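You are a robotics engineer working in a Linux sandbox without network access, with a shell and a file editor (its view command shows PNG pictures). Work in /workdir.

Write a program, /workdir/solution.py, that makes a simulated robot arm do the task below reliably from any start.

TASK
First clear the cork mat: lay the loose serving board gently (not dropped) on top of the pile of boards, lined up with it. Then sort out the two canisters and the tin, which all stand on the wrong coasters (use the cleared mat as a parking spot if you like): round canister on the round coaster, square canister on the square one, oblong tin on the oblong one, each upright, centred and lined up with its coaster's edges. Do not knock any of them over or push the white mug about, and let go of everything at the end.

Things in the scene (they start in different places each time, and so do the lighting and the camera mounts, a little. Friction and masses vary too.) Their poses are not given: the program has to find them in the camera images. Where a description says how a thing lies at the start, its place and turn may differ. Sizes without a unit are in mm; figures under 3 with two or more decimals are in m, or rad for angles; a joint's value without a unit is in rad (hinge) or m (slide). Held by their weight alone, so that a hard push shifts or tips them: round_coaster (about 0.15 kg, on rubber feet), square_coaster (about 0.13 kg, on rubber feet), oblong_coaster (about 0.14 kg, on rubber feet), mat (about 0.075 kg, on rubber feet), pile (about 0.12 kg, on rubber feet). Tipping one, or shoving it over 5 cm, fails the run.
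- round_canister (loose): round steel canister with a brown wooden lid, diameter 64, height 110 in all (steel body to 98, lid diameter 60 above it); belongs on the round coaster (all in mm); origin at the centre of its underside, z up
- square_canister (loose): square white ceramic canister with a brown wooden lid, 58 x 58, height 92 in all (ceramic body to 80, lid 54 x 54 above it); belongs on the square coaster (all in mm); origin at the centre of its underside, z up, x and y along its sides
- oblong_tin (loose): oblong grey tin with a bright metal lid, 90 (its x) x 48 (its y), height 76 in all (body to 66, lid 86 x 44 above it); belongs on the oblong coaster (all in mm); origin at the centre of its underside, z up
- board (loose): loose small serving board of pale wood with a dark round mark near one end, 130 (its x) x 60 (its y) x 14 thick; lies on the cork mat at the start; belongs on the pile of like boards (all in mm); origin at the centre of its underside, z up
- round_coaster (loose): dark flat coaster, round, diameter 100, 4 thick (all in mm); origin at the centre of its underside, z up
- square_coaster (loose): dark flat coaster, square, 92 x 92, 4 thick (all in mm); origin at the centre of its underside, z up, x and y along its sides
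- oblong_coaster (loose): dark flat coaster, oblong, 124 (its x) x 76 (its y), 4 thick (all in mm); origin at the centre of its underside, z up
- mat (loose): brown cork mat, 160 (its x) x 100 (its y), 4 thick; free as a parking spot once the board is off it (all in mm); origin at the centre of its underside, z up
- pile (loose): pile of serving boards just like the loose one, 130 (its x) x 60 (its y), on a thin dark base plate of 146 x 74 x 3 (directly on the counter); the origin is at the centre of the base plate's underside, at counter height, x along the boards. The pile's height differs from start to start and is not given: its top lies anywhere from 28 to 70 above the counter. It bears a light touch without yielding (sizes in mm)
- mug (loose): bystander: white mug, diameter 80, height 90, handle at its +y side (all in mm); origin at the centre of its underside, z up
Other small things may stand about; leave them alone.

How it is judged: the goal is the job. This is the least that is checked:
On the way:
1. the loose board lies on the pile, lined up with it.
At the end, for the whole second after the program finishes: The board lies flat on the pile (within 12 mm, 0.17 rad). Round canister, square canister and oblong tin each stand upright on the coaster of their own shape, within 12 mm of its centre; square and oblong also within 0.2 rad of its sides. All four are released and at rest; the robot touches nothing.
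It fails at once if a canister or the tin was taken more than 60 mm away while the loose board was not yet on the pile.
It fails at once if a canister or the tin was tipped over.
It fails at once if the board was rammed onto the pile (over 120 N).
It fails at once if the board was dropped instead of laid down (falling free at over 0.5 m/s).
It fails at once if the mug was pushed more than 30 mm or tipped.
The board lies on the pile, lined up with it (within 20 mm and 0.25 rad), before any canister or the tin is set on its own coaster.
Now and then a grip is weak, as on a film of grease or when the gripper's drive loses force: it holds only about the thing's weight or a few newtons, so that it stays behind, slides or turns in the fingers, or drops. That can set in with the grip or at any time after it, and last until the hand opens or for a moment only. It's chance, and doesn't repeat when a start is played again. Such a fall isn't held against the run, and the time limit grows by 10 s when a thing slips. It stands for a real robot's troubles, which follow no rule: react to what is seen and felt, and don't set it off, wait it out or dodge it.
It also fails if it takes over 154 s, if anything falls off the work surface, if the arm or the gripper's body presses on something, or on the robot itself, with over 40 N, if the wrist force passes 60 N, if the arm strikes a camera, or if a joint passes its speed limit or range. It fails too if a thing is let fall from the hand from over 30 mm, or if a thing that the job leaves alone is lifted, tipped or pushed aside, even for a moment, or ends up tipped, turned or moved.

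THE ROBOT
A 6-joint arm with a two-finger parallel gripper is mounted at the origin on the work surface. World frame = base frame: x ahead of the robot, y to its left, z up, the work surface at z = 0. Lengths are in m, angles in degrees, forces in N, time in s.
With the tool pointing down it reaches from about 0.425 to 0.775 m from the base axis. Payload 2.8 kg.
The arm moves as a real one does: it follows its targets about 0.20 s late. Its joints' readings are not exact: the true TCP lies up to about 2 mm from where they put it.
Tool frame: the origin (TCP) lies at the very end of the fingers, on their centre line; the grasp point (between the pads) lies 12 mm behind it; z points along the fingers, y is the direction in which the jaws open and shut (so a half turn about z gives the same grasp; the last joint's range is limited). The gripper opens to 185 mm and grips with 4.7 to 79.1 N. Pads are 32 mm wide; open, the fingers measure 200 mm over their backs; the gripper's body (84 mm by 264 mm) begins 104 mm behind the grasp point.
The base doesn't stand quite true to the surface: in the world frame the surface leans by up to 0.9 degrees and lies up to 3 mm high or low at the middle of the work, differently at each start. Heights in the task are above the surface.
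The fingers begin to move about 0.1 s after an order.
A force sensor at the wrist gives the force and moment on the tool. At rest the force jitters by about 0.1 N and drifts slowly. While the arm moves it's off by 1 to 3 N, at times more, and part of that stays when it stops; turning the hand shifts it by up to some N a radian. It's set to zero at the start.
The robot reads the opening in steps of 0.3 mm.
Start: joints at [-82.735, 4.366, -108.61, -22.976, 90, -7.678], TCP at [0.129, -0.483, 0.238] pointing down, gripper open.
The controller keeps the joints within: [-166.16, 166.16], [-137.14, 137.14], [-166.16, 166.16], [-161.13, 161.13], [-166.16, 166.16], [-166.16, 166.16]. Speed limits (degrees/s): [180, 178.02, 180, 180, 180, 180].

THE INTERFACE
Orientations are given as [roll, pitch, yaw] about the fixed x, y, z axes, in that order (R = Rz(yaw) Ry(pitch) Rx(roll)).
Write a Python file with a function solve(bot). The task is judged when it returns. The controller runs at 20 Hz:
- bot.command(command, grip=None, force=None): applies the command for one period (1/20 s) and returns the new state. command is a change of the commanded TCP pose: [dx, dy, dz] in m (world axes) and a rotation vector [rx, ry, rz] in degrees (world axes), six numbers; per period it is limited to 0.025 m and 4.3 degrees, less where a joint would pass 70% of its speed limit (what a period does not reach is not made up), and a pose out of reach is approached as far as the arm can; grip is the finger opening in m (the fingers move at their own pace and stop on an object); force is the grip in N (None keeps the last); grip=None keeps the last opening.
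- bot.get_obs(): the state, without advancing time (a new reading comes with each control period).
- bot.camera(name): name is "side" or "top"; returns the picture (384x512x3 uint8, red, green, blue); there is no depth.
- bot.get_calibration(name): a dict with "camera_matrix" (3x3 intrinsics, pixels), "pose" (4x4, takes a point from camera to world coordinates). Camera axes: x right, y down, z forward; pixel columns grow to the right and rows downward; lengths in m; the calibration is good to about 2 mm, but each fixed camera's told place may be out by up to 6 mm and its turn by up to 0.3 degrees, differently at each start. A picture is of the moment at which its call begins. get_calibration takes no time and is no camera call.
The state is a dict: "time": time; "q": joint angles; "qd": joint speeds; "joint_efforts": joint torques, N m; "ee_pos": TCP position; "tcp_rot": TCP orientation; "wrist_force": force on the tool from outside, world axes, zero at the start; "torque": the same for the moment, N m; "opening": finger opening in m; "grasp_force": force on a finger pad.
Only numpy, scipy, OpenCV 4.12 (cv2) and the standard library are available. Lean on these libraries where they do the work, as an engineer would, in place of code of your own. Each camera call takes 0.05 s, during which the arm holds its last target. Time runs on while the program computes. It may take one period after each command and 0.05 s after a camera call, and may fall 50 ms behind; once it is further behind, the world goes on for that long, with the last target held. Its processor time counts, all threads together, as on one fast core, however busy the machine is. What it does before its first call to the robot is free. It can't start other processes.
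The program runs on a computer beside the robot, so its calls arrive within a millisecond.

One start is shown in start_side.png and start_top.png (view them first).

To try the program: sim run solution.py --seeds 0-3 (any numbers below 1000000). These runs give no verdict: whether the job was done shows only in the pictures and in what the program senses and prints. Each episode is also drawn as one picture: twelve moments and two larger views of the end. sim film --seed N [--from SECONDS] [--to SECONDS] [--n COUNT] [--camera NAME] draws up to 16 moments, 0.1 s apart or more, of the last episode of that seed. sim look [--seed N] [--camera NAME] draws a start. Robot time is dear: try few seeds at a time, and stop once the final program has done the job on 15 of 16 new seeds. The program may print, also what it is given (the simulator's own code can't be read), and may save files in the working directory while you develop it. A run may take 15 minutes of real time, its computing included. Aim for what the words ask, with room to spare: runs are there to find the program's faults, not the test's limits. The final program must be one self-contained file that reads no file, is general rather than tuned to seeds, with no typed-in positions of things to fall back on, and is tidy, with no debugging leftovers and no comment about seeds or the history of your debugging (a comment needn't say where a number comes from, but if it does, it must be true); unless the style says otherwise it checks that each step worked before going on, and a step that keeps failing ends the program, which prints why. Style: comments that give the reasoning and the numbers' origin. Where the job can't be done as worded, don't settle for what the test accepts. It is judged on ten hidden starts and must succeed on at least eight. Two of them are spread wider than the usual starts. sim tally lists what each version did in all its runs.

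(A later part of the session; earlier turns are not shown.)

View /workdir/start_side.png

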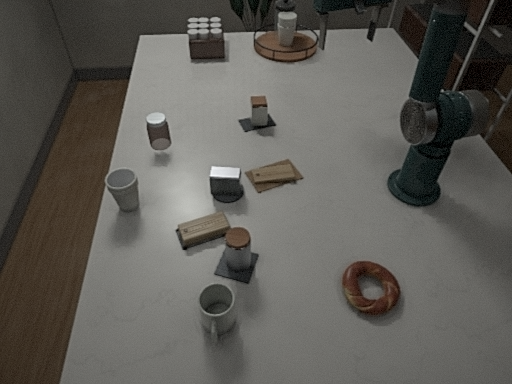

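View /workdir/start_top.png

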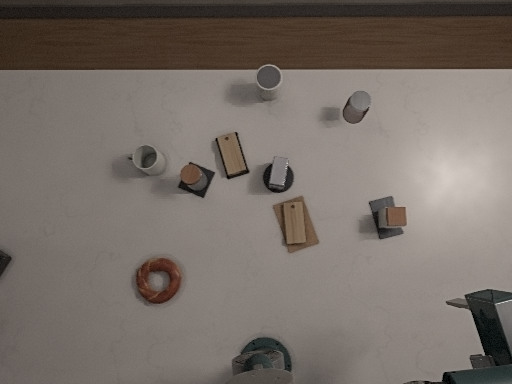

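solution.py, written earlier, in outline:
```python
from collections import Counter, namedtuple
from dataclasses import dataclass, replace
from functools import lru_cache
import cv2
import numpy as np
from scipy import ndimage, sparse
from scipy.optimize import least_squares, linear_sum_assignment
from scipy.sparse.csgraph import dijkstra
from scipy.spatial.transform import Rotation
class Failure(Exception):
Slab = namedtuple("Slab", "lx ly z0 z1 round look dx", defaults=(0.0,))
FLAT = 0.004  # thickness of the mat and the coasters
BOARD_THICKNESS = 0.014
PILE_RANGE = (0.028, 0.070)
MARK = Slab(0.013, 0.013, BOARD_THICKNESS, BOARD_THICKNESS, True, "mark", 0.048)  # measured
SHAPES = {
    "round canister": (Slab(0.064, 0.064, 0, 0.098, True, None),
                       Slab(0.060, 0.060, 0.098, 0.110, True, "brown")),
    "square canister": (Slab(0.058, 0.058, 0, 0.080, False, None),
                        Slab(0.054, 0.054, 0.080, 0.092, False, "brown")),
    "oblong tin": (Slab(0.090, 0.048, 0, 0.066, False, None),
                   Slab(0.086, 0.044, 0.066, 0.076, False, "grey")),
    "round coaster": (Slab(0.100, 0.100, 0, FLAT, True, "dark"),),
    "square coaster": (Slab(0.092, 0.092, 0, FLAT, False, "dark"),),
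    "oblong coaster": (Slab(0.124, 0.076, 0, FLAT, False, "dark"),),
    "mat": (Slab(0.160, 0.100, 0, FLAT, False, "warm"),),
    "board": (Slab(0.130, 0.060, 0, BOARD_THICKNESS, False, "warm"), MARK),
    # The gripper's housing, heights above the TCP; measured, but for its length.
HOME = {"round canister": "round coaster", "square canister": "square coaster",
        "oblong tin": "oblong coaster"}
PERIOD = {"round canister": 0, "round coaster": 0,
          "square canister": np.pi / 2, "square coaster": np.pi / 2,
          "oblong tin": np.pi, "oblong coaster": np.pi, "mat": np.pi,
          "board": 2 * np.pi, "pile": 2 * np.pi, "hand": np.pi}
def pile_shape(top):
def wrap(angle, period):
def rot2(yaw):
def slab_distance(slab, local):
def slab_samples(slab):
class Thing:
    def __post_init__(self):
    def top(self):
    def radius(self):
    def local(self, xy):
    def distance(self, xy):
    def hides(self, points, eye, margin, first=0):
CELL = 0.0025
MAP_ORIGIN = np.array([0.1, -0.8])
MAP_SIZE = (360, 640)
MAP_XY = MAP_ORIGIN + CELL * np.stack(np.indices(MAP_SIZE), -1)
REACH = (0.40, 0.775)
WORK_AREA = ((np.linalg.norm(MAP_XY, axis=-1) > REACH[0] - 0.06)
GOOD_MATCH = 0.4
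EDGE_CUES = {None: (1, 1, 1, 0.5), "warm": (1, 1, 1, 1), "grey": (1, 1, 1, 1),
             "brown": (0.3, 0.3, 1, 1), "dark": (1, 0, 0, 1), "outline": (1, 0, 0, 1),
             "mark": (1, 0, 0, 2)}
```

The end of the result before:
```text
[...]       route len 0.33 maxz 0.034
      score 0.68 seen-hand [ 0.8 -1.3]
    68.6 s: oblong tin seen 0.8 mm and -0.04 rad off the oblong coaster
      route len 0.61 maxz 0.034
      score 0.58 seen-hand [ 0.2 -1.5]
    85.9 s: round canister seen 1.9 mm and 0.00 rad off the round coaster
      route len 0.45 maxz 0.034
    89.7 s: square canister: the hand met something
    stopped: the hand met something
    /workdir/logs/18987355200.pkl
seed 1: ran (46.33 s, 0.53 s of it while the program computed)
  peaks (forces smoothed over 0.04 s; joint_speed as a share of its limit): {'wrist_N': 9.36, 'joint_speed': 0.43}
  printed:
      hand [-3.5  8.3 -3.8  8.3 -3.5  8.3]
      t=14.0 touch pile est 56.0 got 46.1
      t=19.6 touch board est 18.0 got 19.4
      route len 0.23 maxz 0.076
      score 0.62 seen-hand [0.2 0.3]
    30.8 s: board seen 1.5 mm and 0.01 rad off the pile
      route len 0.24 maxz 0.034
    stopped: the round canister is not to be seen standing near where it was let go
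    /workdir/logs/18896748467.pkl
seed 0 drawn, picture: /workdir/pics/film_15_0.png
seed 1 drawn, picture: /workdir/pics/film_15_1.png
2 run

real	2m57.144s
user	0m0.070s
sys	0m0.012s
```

```bash
cd /workdir; cat > lg.py <<'E'
import pickle,sys,numpy as np
np.set_printoptions(precision=1,suppress=True,linewidth=200)
d=pickle.load(open(sys.argv[1],'rb'));a,b=map(float,sys.argv[2:4]);st=int(sys.argv[4]) if len(sys.argv)>4 else 1
for c,k,o in [x for x in d['log'] if a<=x[2]['time']<=b][::st]:
    print('%.2f'%o['time'],o['ee_pos']*1e3,'%.1f'%o['tcp_rot'][2],o['wrist_force'],(o['torque']*1e3).round(),'op %.1f gf %.1f'%(o['opening']*1e3,o['grasp_force']),k or '')
E
python3 lg.py logs/18987355200.pkl 17 21; python3 lg.py logs/18987355200.pkl 33 38.5 2;  python3 lg.py logs/18987355200.pkl 44.5 51.5 2
cat > looks.py <<'E'
import pickle,sys,numpy as np,cv2,solution as S,vis
def events(fn):
    d=pickle.load(open(fn,'rb'))
    for t,name,T,pose,exp in d['ev']:
        P=[p for tt,n,p in d['pics'] if tt<=t and n=='top'][-3:]
        I=np.mean(P,0,dtype=np.float32)
        yield t,name,{k:S.Thing(**v) for k,v in T.items()},S.View(I,S.counter_colour(I),d['cal']['camera_matrix'],pose),S.Thing(**exp)
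if __name__=='__main__':
  ims=[]
  for fn in sys.argv[1:]:
    for t,name,T,v,exp in events(fn):
        ims.append(vis.crop(S,v,vis.draw(S,v,list(T.values()),Z=4),exp,4))
  ims+=[ims[0]*0]*(-len(ims)%5)
  cv2.imwrite('pics/z.png',np.vstack([np.hstack(ims[i:i+5]) for i in range(0,len(ims),5)]))
E
python3 looks.py logs/*.pkl
```

View /workdir/pics/z.png

View /workdir/pics/film_15_0.png

```text
Traceback (most recent call last):
  File "/workdir/lg.py", line 3, in <module>
    d=pickle.load(open(sys.argv[1],'rb'));a,b=map(float,sys.argv[2:4]);st=int(sys.argv[4]) if len(sys.argv)>4 else 1
ModuleNotFoundError: No module named 'program'
Traceback (most recent call last):
  File "/workdir/lg.py", line 3, in <module>
    d=pickle.load(open(sys.argv[1],'rb'));a,b=map(float,sys.argv[2:4]);st=int(sys.argv[4]) if len(sys.argv)>4 else 1
ModuleNotFoundError: No module named 'program'
Traceback (most recent call last):
  File "/workdir/lg.py", line 3, in <module>
    d=pickle.load(open(sys.argv[1],'rb'));a,b=map(float,sys.argv[2:4]);st=int(sys.argv[4]) if len(sys.argv)>4 else 1
ModuleNotFoundError: No module named 'program'
Traceback (most recent call last):
  File "/workdir/looks.py", line 11, in <module>
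    for t,name,T,v,exp in events(fn):
                          ~~~~~~^^^^
  File "/workdir/looks.py", line 3, in events
    d=pickle.load(open(fn,'rb'))
ModuleNotFoundError: No module named 'program'
```

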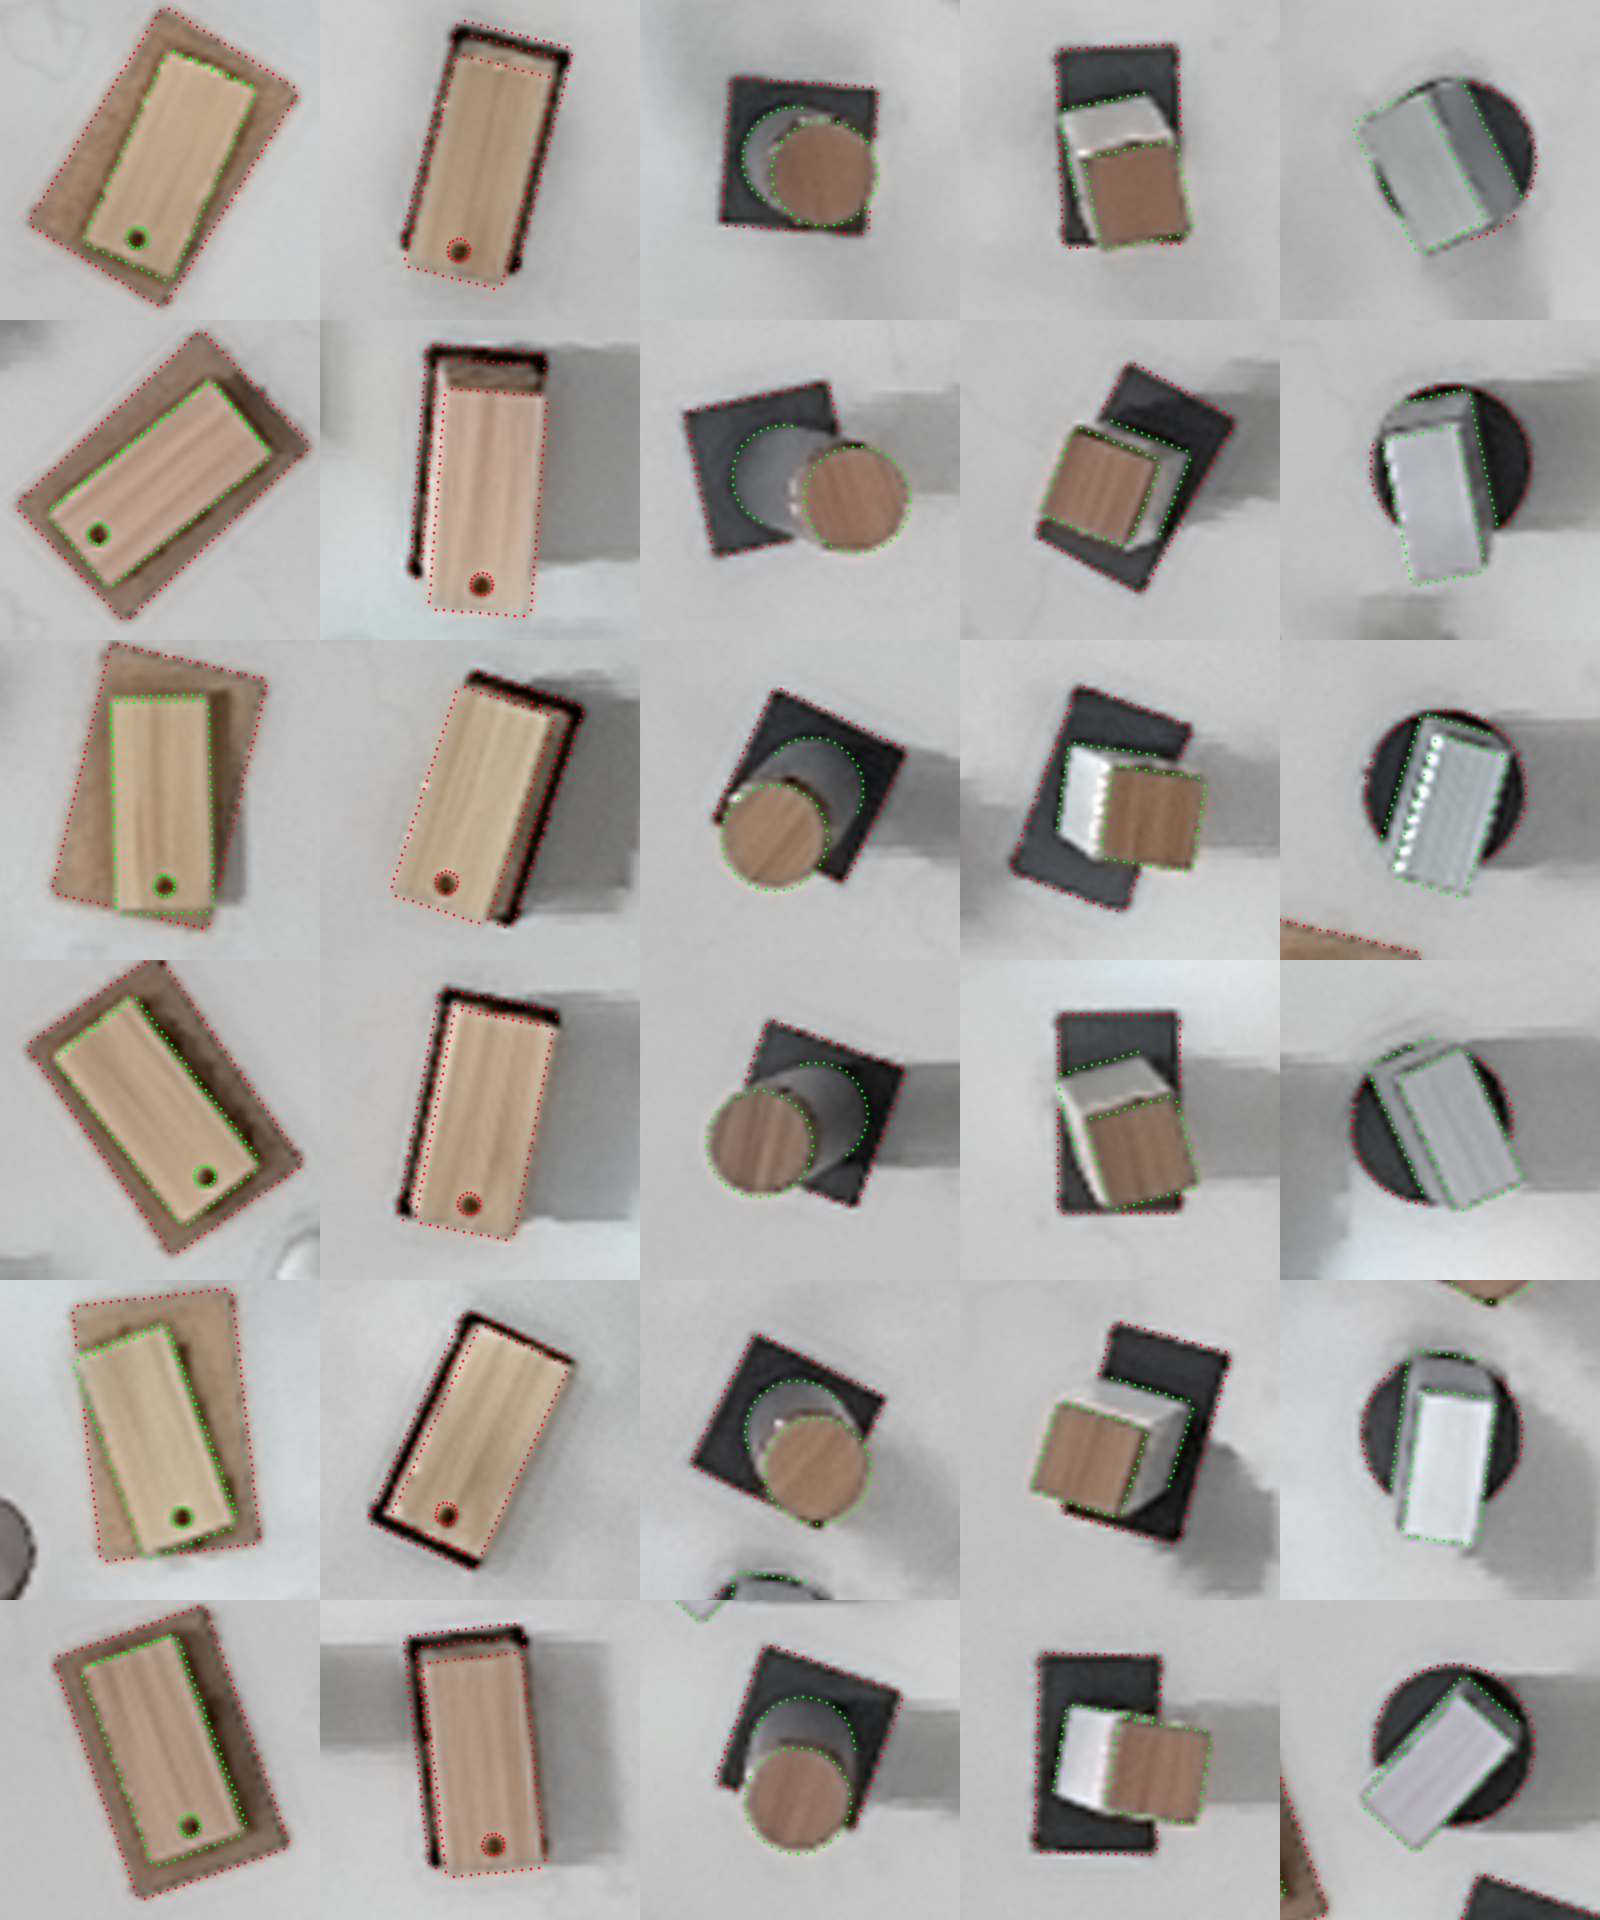

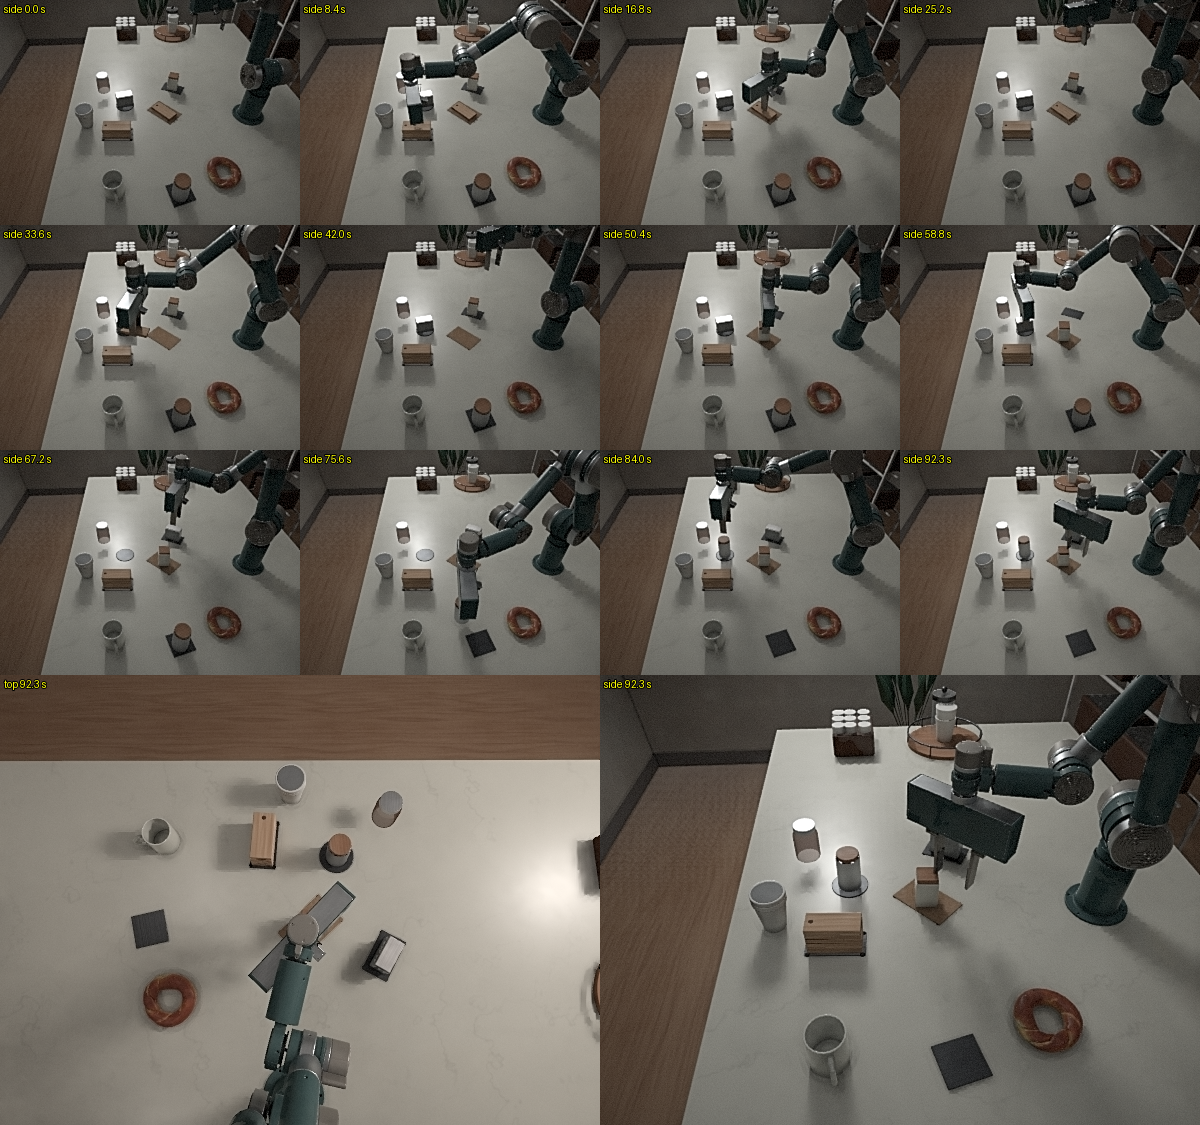

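```bash
cd /workdir; sed -i '1a import solution as _S;sys.modules["program"]=_S' lg.py looks.py
python3 lg.py logs/18987355200.pkl 17 21; python3 lg.py logs/18987355200.pkl 35 38.5 2;  python3 lg.py logs/18987355200.pkl 44.5 51.5 2;python3 lg.py logs/18987355200.pkl 89.4 92.3 2; python3 looks.py logs/*.pkl
```

View /workdir/pics/z.png

```text
17.02 [441.5 -55.1  22.2] -51.1 [-2.2 -0.   0.1] [ 8. 69. 10.] op 0.3 gf 0.0 
17.07 [441.5 -55.1  22. ] -51.1 [-2.2 -0.2  0.1] [ 7. 63. 12.] op 0.3 gf 0.0 
17.12 [441.5 -55.1  21.7] -51.1 [-2.2  0.1  0.4] [18. 69. -1.] op 0.3 gf 0.0 
17.17 [441.5 -55.1  21.4] -51.1 [-2.3  0.   0.3] [11. 80. 12.] op 0.3 gf 0.0 
17.22 [441.5 -55.1  21.2] -51.1 [-2.2 -0.   0. ] [17. 66.  6.] op 0.3 gf 0.0 
17.27 [441.5 -55.1  21. ] -51.1 [-2.3 -0.   0.2] [12. 67. 12.] op 0.3 gf 0.1 
17.32 [441.7 -55.1  20.9] -51.1 [-4.   0.4  5.4] [186. 543.  22.] op 0.3 gf 2.6 
17.37 [441.9 -55.2  20.9] -51.1 [-4.8  0.6  7.7] [252. 736.   7.] op 0.3 gf 3.8 
17.42 [442.1 -55.2  20.8] -51.1 [-5.1  0.6  9.5] [300. 845.  25.] op 0.3 gf 4.8 
17.47 [442.  -55.2  20.9] -51.1 [-2.4  0.1  3. ] [113. 158.   5.] op 0.3 gf 1.6 
17.52 [441.  -55.   21.1] -51.1 [-2.2  0.3 -1. ] [ 6. 76. 12.] op 0.3 gf 0.0 
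17.57 [440.1 -54.7  22.1] -51.1 [-2.5  0.6 -1. ] [-5. 80.  8.] op 0.3 gf 0.0 
17.62 [439.9 -54.6  23.7] -51.1 [-2.2  0.3 -0. ] [13. 74.  3.] op 0.3 gf 0.0 
17.67 [439.8 -54.6  25. ] -51.1 [-2.5  0.1  0.3] [16. 72. 14.] op 0.3 gf 0.0 
17.72 [439.7 -54.6  25.8] -51.1 [-2.7  0.5  0.2] [12. 71.  8.] op 0.3 gf 0.0 {'grip': 0.086, 'force': 20.0}
17.77 [439.6 -54.5  26.2] -51.1 [-2.5  0.1  0. ] [12. 61.  4.] op 0.3 gf 0.0 
17.82 [439.5 -54.5  26.4] -51.1 [-2.5  0.1  0.1] [ 6. 80. 11.] op 4.7 gf 0.0 
17.87 [439.8 -54.6  26.7] -51.1 [-2.3  0.2 -0. ] [19. 84. 17.] op 12.2 gf 0.0 
17.92 [440.2 -54.7  27. ] -51.1 [-2.2  0.3  0. ] [11. 64. 11.] op 20.9 gf 0.0 
17.97 [440.5 -54.8  27.2] -51.1 [-2.2  0.1  0.2] [10. 54. 11.] op 30.0 gf 0.0 
18.02 [440.8 -54.9  27.4] -51.1 [-2.4  0.1 -0.1] [ 8. 48.  3.] op 39.3 gf 0.0 
18.07 [441.  -54.9  27.5] -51.1 [-2.2  0.3  0.2] [ 4. 60.  1.] op 48.7 gf 0.0 
18.12 [441.1 -55.   27.6] -51.1 [-2.1  0.2  0.1] [11. 60. 14.] op 58.0 gf 0.0 
18.17 [441.2 -55.   27.7] -51.1 [-2.1  0.2  0. ] [18. 69. 13.] op 67.4 gf 0.0 
18.22 [441.2 -55.   27.7] -51.1 [-2.2 -0.   0. ] [18. 77.  7.] op 76.8 gf 0.0 
18.27 [441.3 -55.   27.7] -51.1 [-2.3  0.1 -0.1] [14. 72.  4.] op 82.7 gf 0.0 
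18.32 [441.3 -55.1  27.8] -51.1 [-2.2 -0.1  0. ] [ 7. 62. 12.] op 84.9 gf 0.0 
18.37 [441.4 -55.1  27.8] -51.1 [-2.2 -0.1  0. ] [-2. 69.  9.] op 85.5 gf 0.0 
18.42 [441.3 -55.1  27.8] -51.1 [-2.2 -0.  -0.1] [-7. 77. 10.] op 85.8 gf 0.0 
18.47 [441.4 -55.1  27.9] -51.1 [-2.2 -0.1 -0.1] [ 7. 73. 12.] op 85.8 gf 0.0 
18.52 [441.6 -55.1  27.7] -51.1 [-2.6  0.   0. ] [ 7. 97.  1.] op 86.1 gf 0.0 
18.57 [442.4 -55.3  27.4] -51.1 [-2.4  0.2  0.8] [11. 61.  7.] op 86.1 gf 0.0 
18.62 [443.1 -55.5  26.3] -51.1 [-2.5  0.4  0.5] [20. 81. 19.] op 86.1 gf 0.0 
18.67 [443.7 -55.7  24.5] -51.1 [-2.4 -0.1  0. ] [17. 89.  5.] op 86.1 gf 0.0 
18.72 [444.2 -55.9  22.3] -51.1 [-1.9  0.   0.4] [ 6. 59. 11.] op 86.1 gf 0.0 
18.77 [444.2 -55.9  19.7] -51.1 [-2.1 -0.2  0.5] [19. 38.  8.] op 86.1 gf 0.0 
18.82 [443.5 -55.6  17. ] -51.1 [-2.3  0.8  0. ] [ 2. 67.  9.] op 86.1 gf 0.0 
18.87 [442.6 -55.4  14.4] -51.1 [-2.4  0.5 -0.4] [ 4. 80.  3.] op 86.1 gf 0.0 
18.92 [442.  -55.3  12.4] -51.1 [-2.1  0.2 -0.2] [12. 67. 10.] op 86.1 gf 0.0 
18.97 [441.6 -55.1  11. ] -51.1 [-2.4  0.2 -0.4] [14. 82. 16.] op 86.1 gf 0.0 
19.02 [441.4 -55.1  10. ] -51.1 [-2.3 -0.2 -0.3] [28. 71.  1.] op 86.1 gf 0.0 
19.07 [441.4 -55.1   9.6] -51.1 [-2.4 -0.1 -0.2] [18. 75. 17.] op 86.1 gf 0.0 
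19.12 [441.5 -55.1   9.4] -51.1 [-2.2  0.1  0.2] [-3. 61.  7.] op 86.1 gf 0.0 
19.17 [441.5 -55.1   9.3] -51.1 [-2.1  0.1  0.1] [18. 74. 16.] op 86.1 gf 0.0 
19.22 [441.5 -55.1   9.3] -51.1 [-2.2  0.2  0.1] [11. 59. 19.] op 86.1 gf 0.0 {'grip': 0.0, 'force': 20.0}
19.27 [441.6 -55.1   9.3] -51.1 [-2.2  0.1  0.1] [25. 67.  0.] op 86.1 gf 0.0 
19.32 [441.5 -55.1   9.3] -51.1 [-2.2  0.1 -0. ] [20. 65.  4.] op 82.1 gf 0.0 
19.37 [441.5 -55.1   9.2] -51.1 [-2.3  0.   0. ] [ 5. 69. 20.] op 74.3 gf 0.0 
19.42 [441.5 -55.1   9.2] -51.1 [-2.2  0.   0.1] [19. 72. 12.] op 65.5 gf 0.0 
19.47 [441.5 -55.1   9.2] -51.1 [-2.6 -0.3  1. ] [-27. 132.  17.] op 59.9 gf 20.0 
19.52 [441.5 -55.1   9.2] -51.1 [-2.5  0.   2. ] [ -2. 126.  42.] op 59.9 gf 20.0 
19.57 [441.5 -55.1   9.1] -51.1 [-2.5 -0.1  2.1] [  7. 143.  27.] op 59.9 gf 20.0 
19.62 [441.5 -55.1   9.1] -51.1 [-2.7  0.1  2.7] [ 12. 173.  25.] op 59.9 gf 20.0 
19.67 [441.4 -55.1   9.1] -51.1 [-2.   0.2  0.6] [ 52. -41.   1.] op 59.9 gf 6.9 
19.72 [441.5 -55.1   9.1] -51.1 [-1.9  0.2  0.6] [ 37. -39.  -5.] op 59.9 gf 4.5 
19.77 [441.4 -55.1   9.1] -51.1 [-1.8  0.2  0.2] [ 42. -36.   3.] op 59.9 gf 4.3 
19.82 [441.4 -55.1   9.2] -51.1 [-2.1 -0.1  0.2] [  5. -21.  -6.] op 59.9 gf 4.2 
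19.87 [441.  -55.    9.3] -51.1 [-2.2 -0.2 -0.4] [31. 15.  6.] op 59.9 gf 4.2 
19.92 [440.9 -54.9   9.6] -51.1 [-2.1  0.1 -0.2] [34. 33. 11.] op 59.9 gf 4.2 
19.97 [440.9 -54.9   9.9] -51.1 [-2.1 -0.  -0.1] [53. 34.  7.] op 59.9 gf 4.2 
20.02 [440.9 -54.9  10.2] -51.1 [-2.4  0.1 -0.3] [-1. 82.  7.] op 59.9 gf 4.2 
20.07 [441.  -54.9  10.4] -51.1 [-2.2 -0.  -0.3] [-7. 83.  9.] op 59.9 gf 4.2 
20.12 [441.  -54.8  10.4] -51.0 [-2.4 -0.1  0. ] [-33.  77.   3.] op 59.9 gf 4.2 
20.17 [441.  -54.7  10.4] -51.0 [-2.2 -0.1  0. ] [-34.  48.   6.] op 59.9 gf 4.2 
20.22 [441.  -54.6  10.4] -51.0 [-2.3 -0.1  0.1] [-20.  49.   3.] op 59.9 gf 4.2 
20.27 [441.  -54.6  10.4] -51.0 [-2.2 -0.1 -0. ] [-29.  68.   3.] op 59.9 gf 4.2 
20.32 [441.  -54.5  10.4] -51.0 [-2.2 -0.2  0.1] [-35.  54.   6.] op 59.9 gf 4.2 
20.37 [441.  -54.5  10.4] -51.0 [-2.3 -0.2  0.2] [-43.  61.  -2.] op 59.9 gf 4.2 
20.42 [441.2 -54.5  10.3] -51.0 [-2.4  0.1  0.3] [ 39. 104.  13.] op 59.9 gf 4.2 
20.47 [441.4 -54.5  10.2] -51.0 [-2.5 -0.1  0.4] [ 17. 120.  22.] op 59.9 gf 4.2 
20.52 [441.5 -54.6   9.8] -51.0 [-2.6 -0.2  0.5] [-25. 122.   5.] op 59.9 gf 4.2 
20.57 [441.5 -54.6   9.4] -51.0 [-2.5 -0.2  0.4] [-33. 117.  10.] op 59.9 gf 4.2 
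20.62 [441.5 -54.6   9. ] -51.0 [-2.3 -0.1  0.3] [-39. 124.  10.] op 59.9 gf 4.2 
20.67 [441.5 -54.6   8.6] -51.0 [-2.4 -0.1  0.3] [-17. 123.  10.] op 59.9 gf 4.2 
20.72 [441.5 -54.6   8.3] -51.0 [-2.5 -0.2  0.3] [-11. 124.   7.] op 59.9 gf 4.2 
20.77 [441.6 -54.6   8. ] -51.0 [-2.7 -0.1  0.5] [-22. 122.  10.] op 59.9 gf 4.2 
20.82 [441.6 -54.6   7.7] -51.0 [-2.6 -0.1  0.5] [-12. 120.   9.] op 59.9 gf 4.2 
20.87 [441.7 -54.7   7.5] -51.0 [-2.6 -0.1  0.5] [-14. 119.   5.] op 59.9 gf 4.2 
20.92 [441.8 -54.7   7.3] -51.0 [-2.9  0.1  2.3] [ 94. 112.  10.] op 59.9 gf 5.0 
20.97 [442.  -54.7   7.2] -51.0 [-2.6  0.   3.9] [147.  78.  16.] op 59.9 gf 4.9 
35.02 [683.7  81.3  99.3] -4.2 [-5.7 -2.5 -1.3] [-64. 181.  47.] op 59.9 gf 20.0 
35.12 [685.2  81.4  97. ] -4.2 [-5.1 -2.8 -0.3] [-70. 154.  53.] op 59.9 gf 20.0 
35.22 [684.5  81.5  92.3] -4.2 [-5.8 -2.6 -0.6] [-62. 185.  37.] op 59.9 gf 20.0 
35.32 [683.7  81.5  88. ] -4.2 [-5.9 -2.6 -0.7] [-64. 191.  39.] op 59.9 gf 20.0 
35.42 [683.5  81.4  85.1] -4.2 [-5.8 -2.7 -1. ] [-63. 181.  41.] op 59.9 gf 20.0 
35.52 [683.5  81.5  83.1] -4.2 [-5.7 -2.6 -0.7] [-72. 178.  39.] op 59.9 gf 20.0 
35.62 [683.4  81.5  81.6] -4.2 [-5.8 -2.5 -0.7] [-56. 180.  40.] op 59.9 gf 20.0 
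35.72 [683.4  81.5  80.5] -4.2 [-5.8 -2.4 -0.8] [-57. 184.  42.] op 59.9 gf 20.0 
35.82 [683.4  81.5  79.7] -4.2 [-5.8 -2.5 -0.8] [-62. 182.  43.] op 59.9 gf 20.0 
35.92 [683.4  81.5  79.1] -4.2 [-5.9 -2.5 -0.5] [-54. 170.  43.] op 59.9 gf 20.0 
36.02 [683.4  81.5  78.5] -4.2 [-5.8 -2.7 -0.5] [-69. 189.  35.] op 59.9 gf 20.0 
36.12 [683.4  81.5  78. ] -4.2 [-5.7 -2.5 -0.5] [-68. 174.  39.] op 59.9 gf 20.0 
36.22 [683.4  81.4  77.4] -4.2 [-5.7 -2.6 -0.6] [-67. 175.  33.] op 59.9 gf 20.0 
36.32 [683.4  81.4  76.9] -4.2 [-5.6 -2.5 -0.7] [-62. 178.  34.] op 59.9 gf 20.0 
36.42 [683.3  81.5  76.4] -4.2 [-5.9 -2.3 -0.8] [-66. 191.  43.] op 59.9 gf 20.0 
36.52 [683.4  81.5  75.9] -4.2 [-5.5 -2.6 -0.9] [-57. 188.  39.] op 59.9 gf 20.0 
36.62 [683.3  81.5  75.4] -4.2 [-5.8 -2.3 -0.6] [-68. 186.  44.] op 59.9 gf 20.0 
36.72 [683.3  81.4  74.9] -4.2 [-5.8 -2.5 -0.7] [-60. 182.  41.] op 59.9 gf 20.0 
36.82 [683.3  81.5  74.4] -4.2 [-5.6 -2.6 -0.7] [-57. 177.  37.] op 59.9 gf 20.0 
36.92 [683.4  81.4  73.9] -4.2 [-5.4 -2.3 -0.7] [-66. 182.  43.] op 59.9 gf 20.0 
37.02 [683.4  81.5  73.4] -4.2 [-5.5 -2.4 -0.7] [-61. 169.  39.] op 59.9 gf 20.0 
37.12 [683.4  81.4  73. ] -4.2 [-5.9 -2.5  0.2] [-46. 184.  43.] op 59.9 gf 20.0 
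37.22 [683.6  81.5  72.8] -4.2 [-6.  -2.7  1.5] [-34. 172.  43.] op 59.9 gf 20.0 
37.32 [683.9  81.5  72.7] -4.2 [-6.6 -2.8  3.2] [ -7. 193.  52.] op 59.9 gf 20.0 
37.42 [684.2  81.5  72.6] -4.2 [-7.2 -2.7  6.4] [ 45. 362.  68.] op 59.9 gf 20.0 
37.52 [684.2  81.5  72.6] -4.2 [-7.2 -2.8  6.6] [ 64. 362.  54.] op 59.9 gf 20.0 
37.62 [684.2  81.5  72.5] -4.2 [-7.1 -2.8  6.5] [ 66. 360.  71.] op 59.9 gf 20.0 {'grip': 0.086, 'force': 20.0}
37.72 [684.1  81.5  72.4] -4.2 [-5.8 -2.6  0.1] [-57. 202.  29.] op 64.0 gf 0.0 
37.82 [684.   81.5  72.3] -4.2 [-5.8 -2.6 -0.1] [-67. 192.  45.] op 79.9 gf 0.0 
37.92 [683.7  81.5  72.1] -4.2 [-5.8 -2.5  0.3] [-62. 176.  45.] op 85.2 gf 0.0 {'grip': None}
38.02 [683.3  81.5  71.8] -4.2 [-5.7 -2.4  0.2] [-56. 174.  55.] op 85.8 gf 0.0 
38.12 [681.9  81.4  71. ] -4.2 [-5.7 -2.7 -0.4] [-69. 151.  46.] op 86.1 gf 0.0 
38.22 [679.8  81.4  73.3] -4.2 [-6.  -2.8 -1. ] [-71. 197.  53.] op 86.1 gf 0.0 
38.32 [680.2  81.4  82.8] -4.2 [-5.6 -2.1 -0.2] [-62. 180.  62.] op 86.1 gf 0.0 
38.42 [681.7  81.4  97.6] -4.2 [-5.8 -3.   0.2] [-75. 155.  45.] op 86.1 gf 0.0 
44.52 [ 359.8 -252.2   64.8] -21.7 [-4.3 -0.9 -0. ] [-34. 157.  29.] op 83.9 gf 0.0 
44.62 [ 359.9 -252.2   63.5] -21.7 [-4.6 -1.3  0.1] [-25. 149.  27.] op 83.9 gf 0.0 
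44.72 [ 360.1 -252.4   63.3] -21.7 [-4.6 -1.2  0.1] [-22. 142.  27.] op 83.9 gf 0.0 
44.82 [ 360.2 -252.5   63.2] -21.7 [-4.7 -1.3  0.3] [-23. 148.  31.] op 83.9 gf 0.0 
44.92 [ 360.2 -252.5   63.1] -21.7 [-4.8 -1.   0.2] [-29. 152.  30.] op 72.4 gf 0.0 
45.02 [ 360.2 -252.4   63.1] -21.7 [-3.2  0.4  0.6] [170. -20.  28.] op 58.0 gf 19.9 
45.12 [ 360.2 -252.5   63.1] -21.7 [-5.1 -1.1  2.2] [105. 190.  23.] op 58.0 gf 19.9 
45.22 [ 360.2 -252.5   63.1] -21.7 [-5.3 -1.   2.5] [119. 211.  24.] op 58.0 gf 19.9 
45.32 [ 360.2 -252.4   63.1] -21.7 [-3.1 -2.5  0.5] [-241. -188.   12.] op 58.0 gf 19.9 
45.42 [ 357.9 -250.2   63.4] -21.7 [-4.4 -1.5 -4.9] [-108.   93.   39.] op 58.0 gf 19.9 
45.52 [ 356.7 -249.1   67.9] -21.7 [-5.1 -1.  -5.7] [  9. 175.  27.] op 58.0 gf 19.9 
45.62 [ 357.8 -250.2   76.2] -21.7 [-4.6 -1.4 -4.7] [-62. 119.  21.] op 58.0 gf 19.9 
45.72 [ 358.3 -250.6   83.3] -21.7 [-4.7 -0.7 -4.5] [-25. 148.  19.] op 58.0 gf 19.9 
45.82 [ 358.9 -251.2   88.5] -21.7 [-4.7 -1.1 -4.4] [ -3. 158.  25.] op 58.0 gf 19.9 
45.92 [ 359.6 -251.6   91.4] -21.7 [-5.  -1.4 -4.5] [-77. 189.  20.] op 58.0 gf 19.9 
46.02 [ 361.7 -249.6   92.3] -21.5 [-5.  -2.  -4.8] [-107.  240.   26.] op 58.0 gf 19.9 
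46.12 [ 366.9 -244.2   93.1] -21.2 [-5.8 -2.4 -4.8] [-119.  273.   30.] op 58.0 gf 19.9 
46.22 [ 375.9 -235.7   94.7] -20.5 [-4.8 -2.3 -4.1] [-79. 234.  34.] op 58.0 gf 19.9 
46.32 [ 386.8 -224.3   95.4] -19.5 [-4.9 -2.1 -5.4] [-57. 174.  23.] op 58.0 gf 19.9 
46.42 [ 397.6 -211.1   95.4] -18.4 [-4.1 -0.5 -5.6] [-44. 146.  28.] op 58.0 gf 19.9 
46.52 [ 407.1 -196.6   95.4] -17.1 [-4.2 -1.  -5.3] [-65. 108.  37.] op 58.0 gf 19.9 
46.62 [ 414.6 -180.9   95.4] -15.8 [-4.4 -2.2 -4.8] [-29. 147.  31.] op 58.0 gf 19.9 
46.72 [ 421.  -164.8   95.2] -14.4 [-5.6 -1.7 -4.8] [-80.  97.  43.] op 58.0 gf 19.9 
46.82 [ 425.1 -147.4   94.4] -12.9 [-6.2 -2.  -4.9] [-41. 193.  35.] op 58.0 gf 19.9 
46.92 [ 429.4 -130.    94. ] -11.5 [-5.1 -0.7 -4.4] [-29. 212.  48.] op 58.0 gf 19.9 
47.02 [ 434.3 -112.8   94.1] -10.1 [-5.9 -2.5 -4.8] [-46. 159.  37.] op 58.0 gf 19.9 
47.12 [438.4 -95.5  94.1] -8.6 [-5.2 -2.1 -4.4] [-39. 105.  40.] op 58.0 gf 19.9 
47.22 [440.8 -78.9  93.9] -7.2 [-4.7 -1.4 -6.2] [ 35. 190.  35.] op 58.0 gf 19.9 
47.32 [442.2 -65.3  93.9] -6.1 [-4.6 -1.3 -4.8] [ 60. 144.  50.] op 58.0 gf 19.9 
47.42 [442.4 -56.1  93.9] -5.4 [-5.1 -1.1 -4.4] [ 78. 176.  40.] op 58.0 gf 19.9 
47.52 [442.1 -51.5  93.6] -5.0 [-5.7 -2.1 -5.1] [ 27. 195.  42.] op 58.0 gf 19.9 
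47.62 [441.9 -49.9  93.6] -4.9 [-5.7 -2.4 -4.8] [-27. 196.  45.] op 58.0 gf 19.9 
47.72 [441.8 -49.4  93.6] -4.9 [-5.7 -2.3 -4.7] [-49. 195.  39.] op 58.0 gf 19.9 
47.82 [441.7 -49.2  93.6] -4.9 [-5.7 -2.5 -4.8] [-60. 202.  49.] op 58.0 gf 19.9 
47.92 [441.8 -49.   93.7] -4.9 [-5.5 -2.4 -5.1] [-50. 228.  42.] op 58.0 gf 19.9 
48.02 [442.8 -48.9  94. ] -4.9 [-5.4 -2.2 -3.7] [-59. 173.  41.] op 58.0 gf 19.9 
48.12 [442.7 -48.7  91. ] -4.8 [-5.7 -2.3 -4.8] [-55. 186.  42.] op 58.0 gf 19.9 
48.22 [441.9 -48.3  86.2] -4.8 [-5.3 -2.5 -5.2] [-57. 212.  38.] op 58.0 gf 19.9 
48.32 [441.5 -48.2  82.5] -4.8 [-5.8 -2.6 -5.1] [-56. 204.  48.] op 58.0 gf 19.9 
48.42 [441.5 -48.2  80.1] -4.8 [-5.3 -2.3 -4.9] [-46. 182.  45.] op 58.0 gf 19.9 
48.52 [441.6 -48.2  78.5] -4.8 [-5.6 -2.4 -4.6] [-49. 198.  38.] op 58.0 gf 19.9 
48.62 [441.6 -48.2  77.3] -4.8 [-5.6 -2.7 -4.8] [-44. 196.  39.] op 58.0 gf 19.9 
48.72 [441.6 -48.2  76.4] -4.8 [-5.7 -2.6 -4.8] [-55. 190.  42.] op 58.0 gf 19.9 
48.82 [441.6 -48.2  75.7] -4.8 [-5.6 -2.4 -4.8] [-40. 205.  49.] op 58.0 gf 19.9 
48.92 [441.7 -48.2  75.2] -4.8 [-5.6 -2.4 -4.9] [-47. 189.  53.] op 58.0 gf 19.9 
49.02 [441.7 -48.2  74.7] -4.8 [-5.5 -2.4 -4.6] [-48. 183.  47.] op 58.0 gf 19.9 
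49.12 [441.7 -48.2  74.1] -4.8 [-5.6 -2.4 -4.5] [-44. 197.  38.] op 58.0 gf 19.9 
49.22 [441.6 -48.2  73.6] -4.8 [-5.9 -2.2 -4.6] [-44. 193.  49.] op 58.0 gf 19.9 
49.32 [441.7 -48.2  73.1] -4.8 [-5.7 -2.2 -4.4] [-51. 198.  49.] op 58.0 gf 19.9 
49.42 [441.7 -48.2  72.6] -4.8 [-5.6 -2.4 -4.5] [-47. 194.  40.] op 58.0 gf 19.9 
49.52 [441.6 -48.2  72.1] -4.8 [-5.8 -2.5 -4.7] [-52. 189.  43.] op 58.0 gf 19.9 
49.62 [441.6 -48.2  71.6] -4.8 [-5.7 -2.3 -4.7] [-58. 188.  44.] op 58.0 gf 19.9 
49.72 [441.6 -48.2  71.1] -4.8 [-5.6 -2.4 -4.6] [-49. 187.  34.] op 58.0 gf 19.9 
49.82 [441.6 -48.1  70.6] -4.8 [-5.6 -2.6 -4.6] [-72. 192.  41.] op 58.0 gf 19.9 
49.92 [441.6 -48.1  70. ] -4.8 [-5.6 -2.3 -4.9] [-53. 192.  32.] op 58.0 gf 19.9 
50.02 [441.7 -48.1  69.6] -4.8 [-5.6 -2.5 -4.6] [-51. 193.  40.] op 58.0 gf 19.9 
50.12 [441.6 -48.   69. ] -4.8 [-5.4 -2.3 -4.7] [-52. 187.  46.] op 58.0 gf 19.9 
50.22 [441.6 -48.   68.5] -4.8 [-5.8 -2.2 -4.8] [-49. 200.  38.] op 58.0 gf 19.9 
50.32 [441.7 -48.1  68. ] -4.8 [-5.5 -2.3 -4.7] [-62. 200.  49.] op 58.0 gf 19.9 
50.42 [441.6 -48.   67.5] -4.8 [-5.6 -2.4 -4.9] [-53. 184.  53.] op 58.0 gf 19.9 
50.52 [441.7 -48.   67.1] -4.8 [-5.7 -2.3 -5. ] [-53. 200.  48.] op 58.0 gf 19.9 
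50.62 [441.7 -48.1  66.6] -4.8 [-5.8 -2.2 -4.8] [-54. 205.  44.] op 58.0 gf 19.9 
50.72 [441.7 -48.1  66.1] -4.8 [-5.7 -2.3 -4.8] [-61. 197.  35.] op 58.0 gf 19.9 
50.82 [441.6 -48.1  65.5] -4.8 [-5.6 -2.2 -4.6] [-61. 191.  38.] op 58.0 gf 19.9 
50.92 [441.7 -48.1  65. ] -4.8 [-5.9 -2.2 -4.7] [-50. 200.  51.] op 58.0 gf 19.9 
51.02 [441.9 -48.1  64.8] -4.8 [-6.5 -2.2 -1.2] [ 49. 381.  58.] op 58.0 gf 19.9 
51.12 [442.4 -48.3  64.7] -4.8 [-8.2 -2.2  4.1] [182. 723.  68.] op 58.0 gf 20.0 
51.22 [442.5 -48.3  64.7] -4.8 [-8.3 -2.1  5.6] [204. 798.  81.] op 58.0 gf 20.0 
51.32 [442.5 -48.3  64.7] -4.8 [-8.4 -2.1  5.5] [211. 816.  73.] op 58.0 gf 20.0 {'grip': 0.084, 'force': 20.0}
51.42 [442.4 -48.2  64.7] -4.8 [-5.3 -2.4  0.9] [-53. 130.  37.] op 62.1 gf 0.0 
89.42 [387.9 -26.7 110.6] 46.4 [-6.  -6.7  0.5] [-228.  210.   93.] op 83.9 gf 0.0 
89.52 [387.7 -26.6 104.9] 46.4 [-6.7 -6.5  0.3] [-219.  192.   84.] op 83.9 gf 0.0 
89.62 [387.8 -26.6  99. ] 46.5 [-12.   -4.2  10.9] [-258.  691.   26.] op 83.9 gf 9.1 
89.72 [392.3 -28.3  98. ] 46.5 [-19.8  -3.5  48.7] [-809. 1870. -131.] op 83.9 gf 24.6 
89.82 [392.  -28.2  98.2] 46.5 [-6.4 -7.2 25.3] [-1001.  -625.   144.] op 83.9 gf 12.6 
89.92 [390.8 -27.9  98.4] 46.5 [-3.6 -8.9 19.6] [-1252. -1246.   117.] op 83.9 gf 9.6 
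90.02 [390.1 -27.7  98.5] 46.5 [-3.5 -9.2 18.8] [-1280. -1268.    95.] op 83.9 gf 9.3 
90.12 [389.9 -27.7  98.5] 46.5 [-3.2 -9.4 18.6] [-1283. -1282.    90.] op 83.9 gf 9.2 
90.22 [389.9 -27.7  98.5] 46.5 [-3.3 -9.3 18.5] [-1291. -1262.   100.] op 83.9 gf 9.2 
90.32 [390.1 -27.7  98.5] 46.5 [-3.6 -9.  16.3] [-1150. -1137.   106.] op 83.9 gf 8.1 
90.42 [390.9 -27.9  98.4] 46.5 [-3.7 -8.5 17.2] [-1136. -1144.   130.] op 83.9 gf 8.6 
90.52 [391.6 -28.   98.3] 46.5 [-4.6 -8.3 18.9] [-1006. -1012.   175.] op 83.9 gf 9.5 
90.62 [392.2 -28.2  98.2] 46.5 [-11.7  -5.6  27.7] [-656.  503.   51.] op 83.9 gf 13.9 
90.72 [392.  -28.1  98.2] 46.5 [-6.5 -7.1 23.7] [-920. -633.  154.] op 83.9 gf 11.9 
90.82 [390.7 -27.9  98.4] 46.5 [-3.5 -9.1 19.7] [-1286. -1278.   137.] op 83.9 gf 9.7 
90.92 [389.5 -27.6  98.6] 46.5 [-3.4 -9.8 16.9] [-1292. -1210.    76.] op 83.9 gf 8.5 
91.02 [387.1 -27.   99.5] 46.5 [-3.8 -9.2  5.2] [-839. -478.   43.] op 83.9 gf 2.8
```

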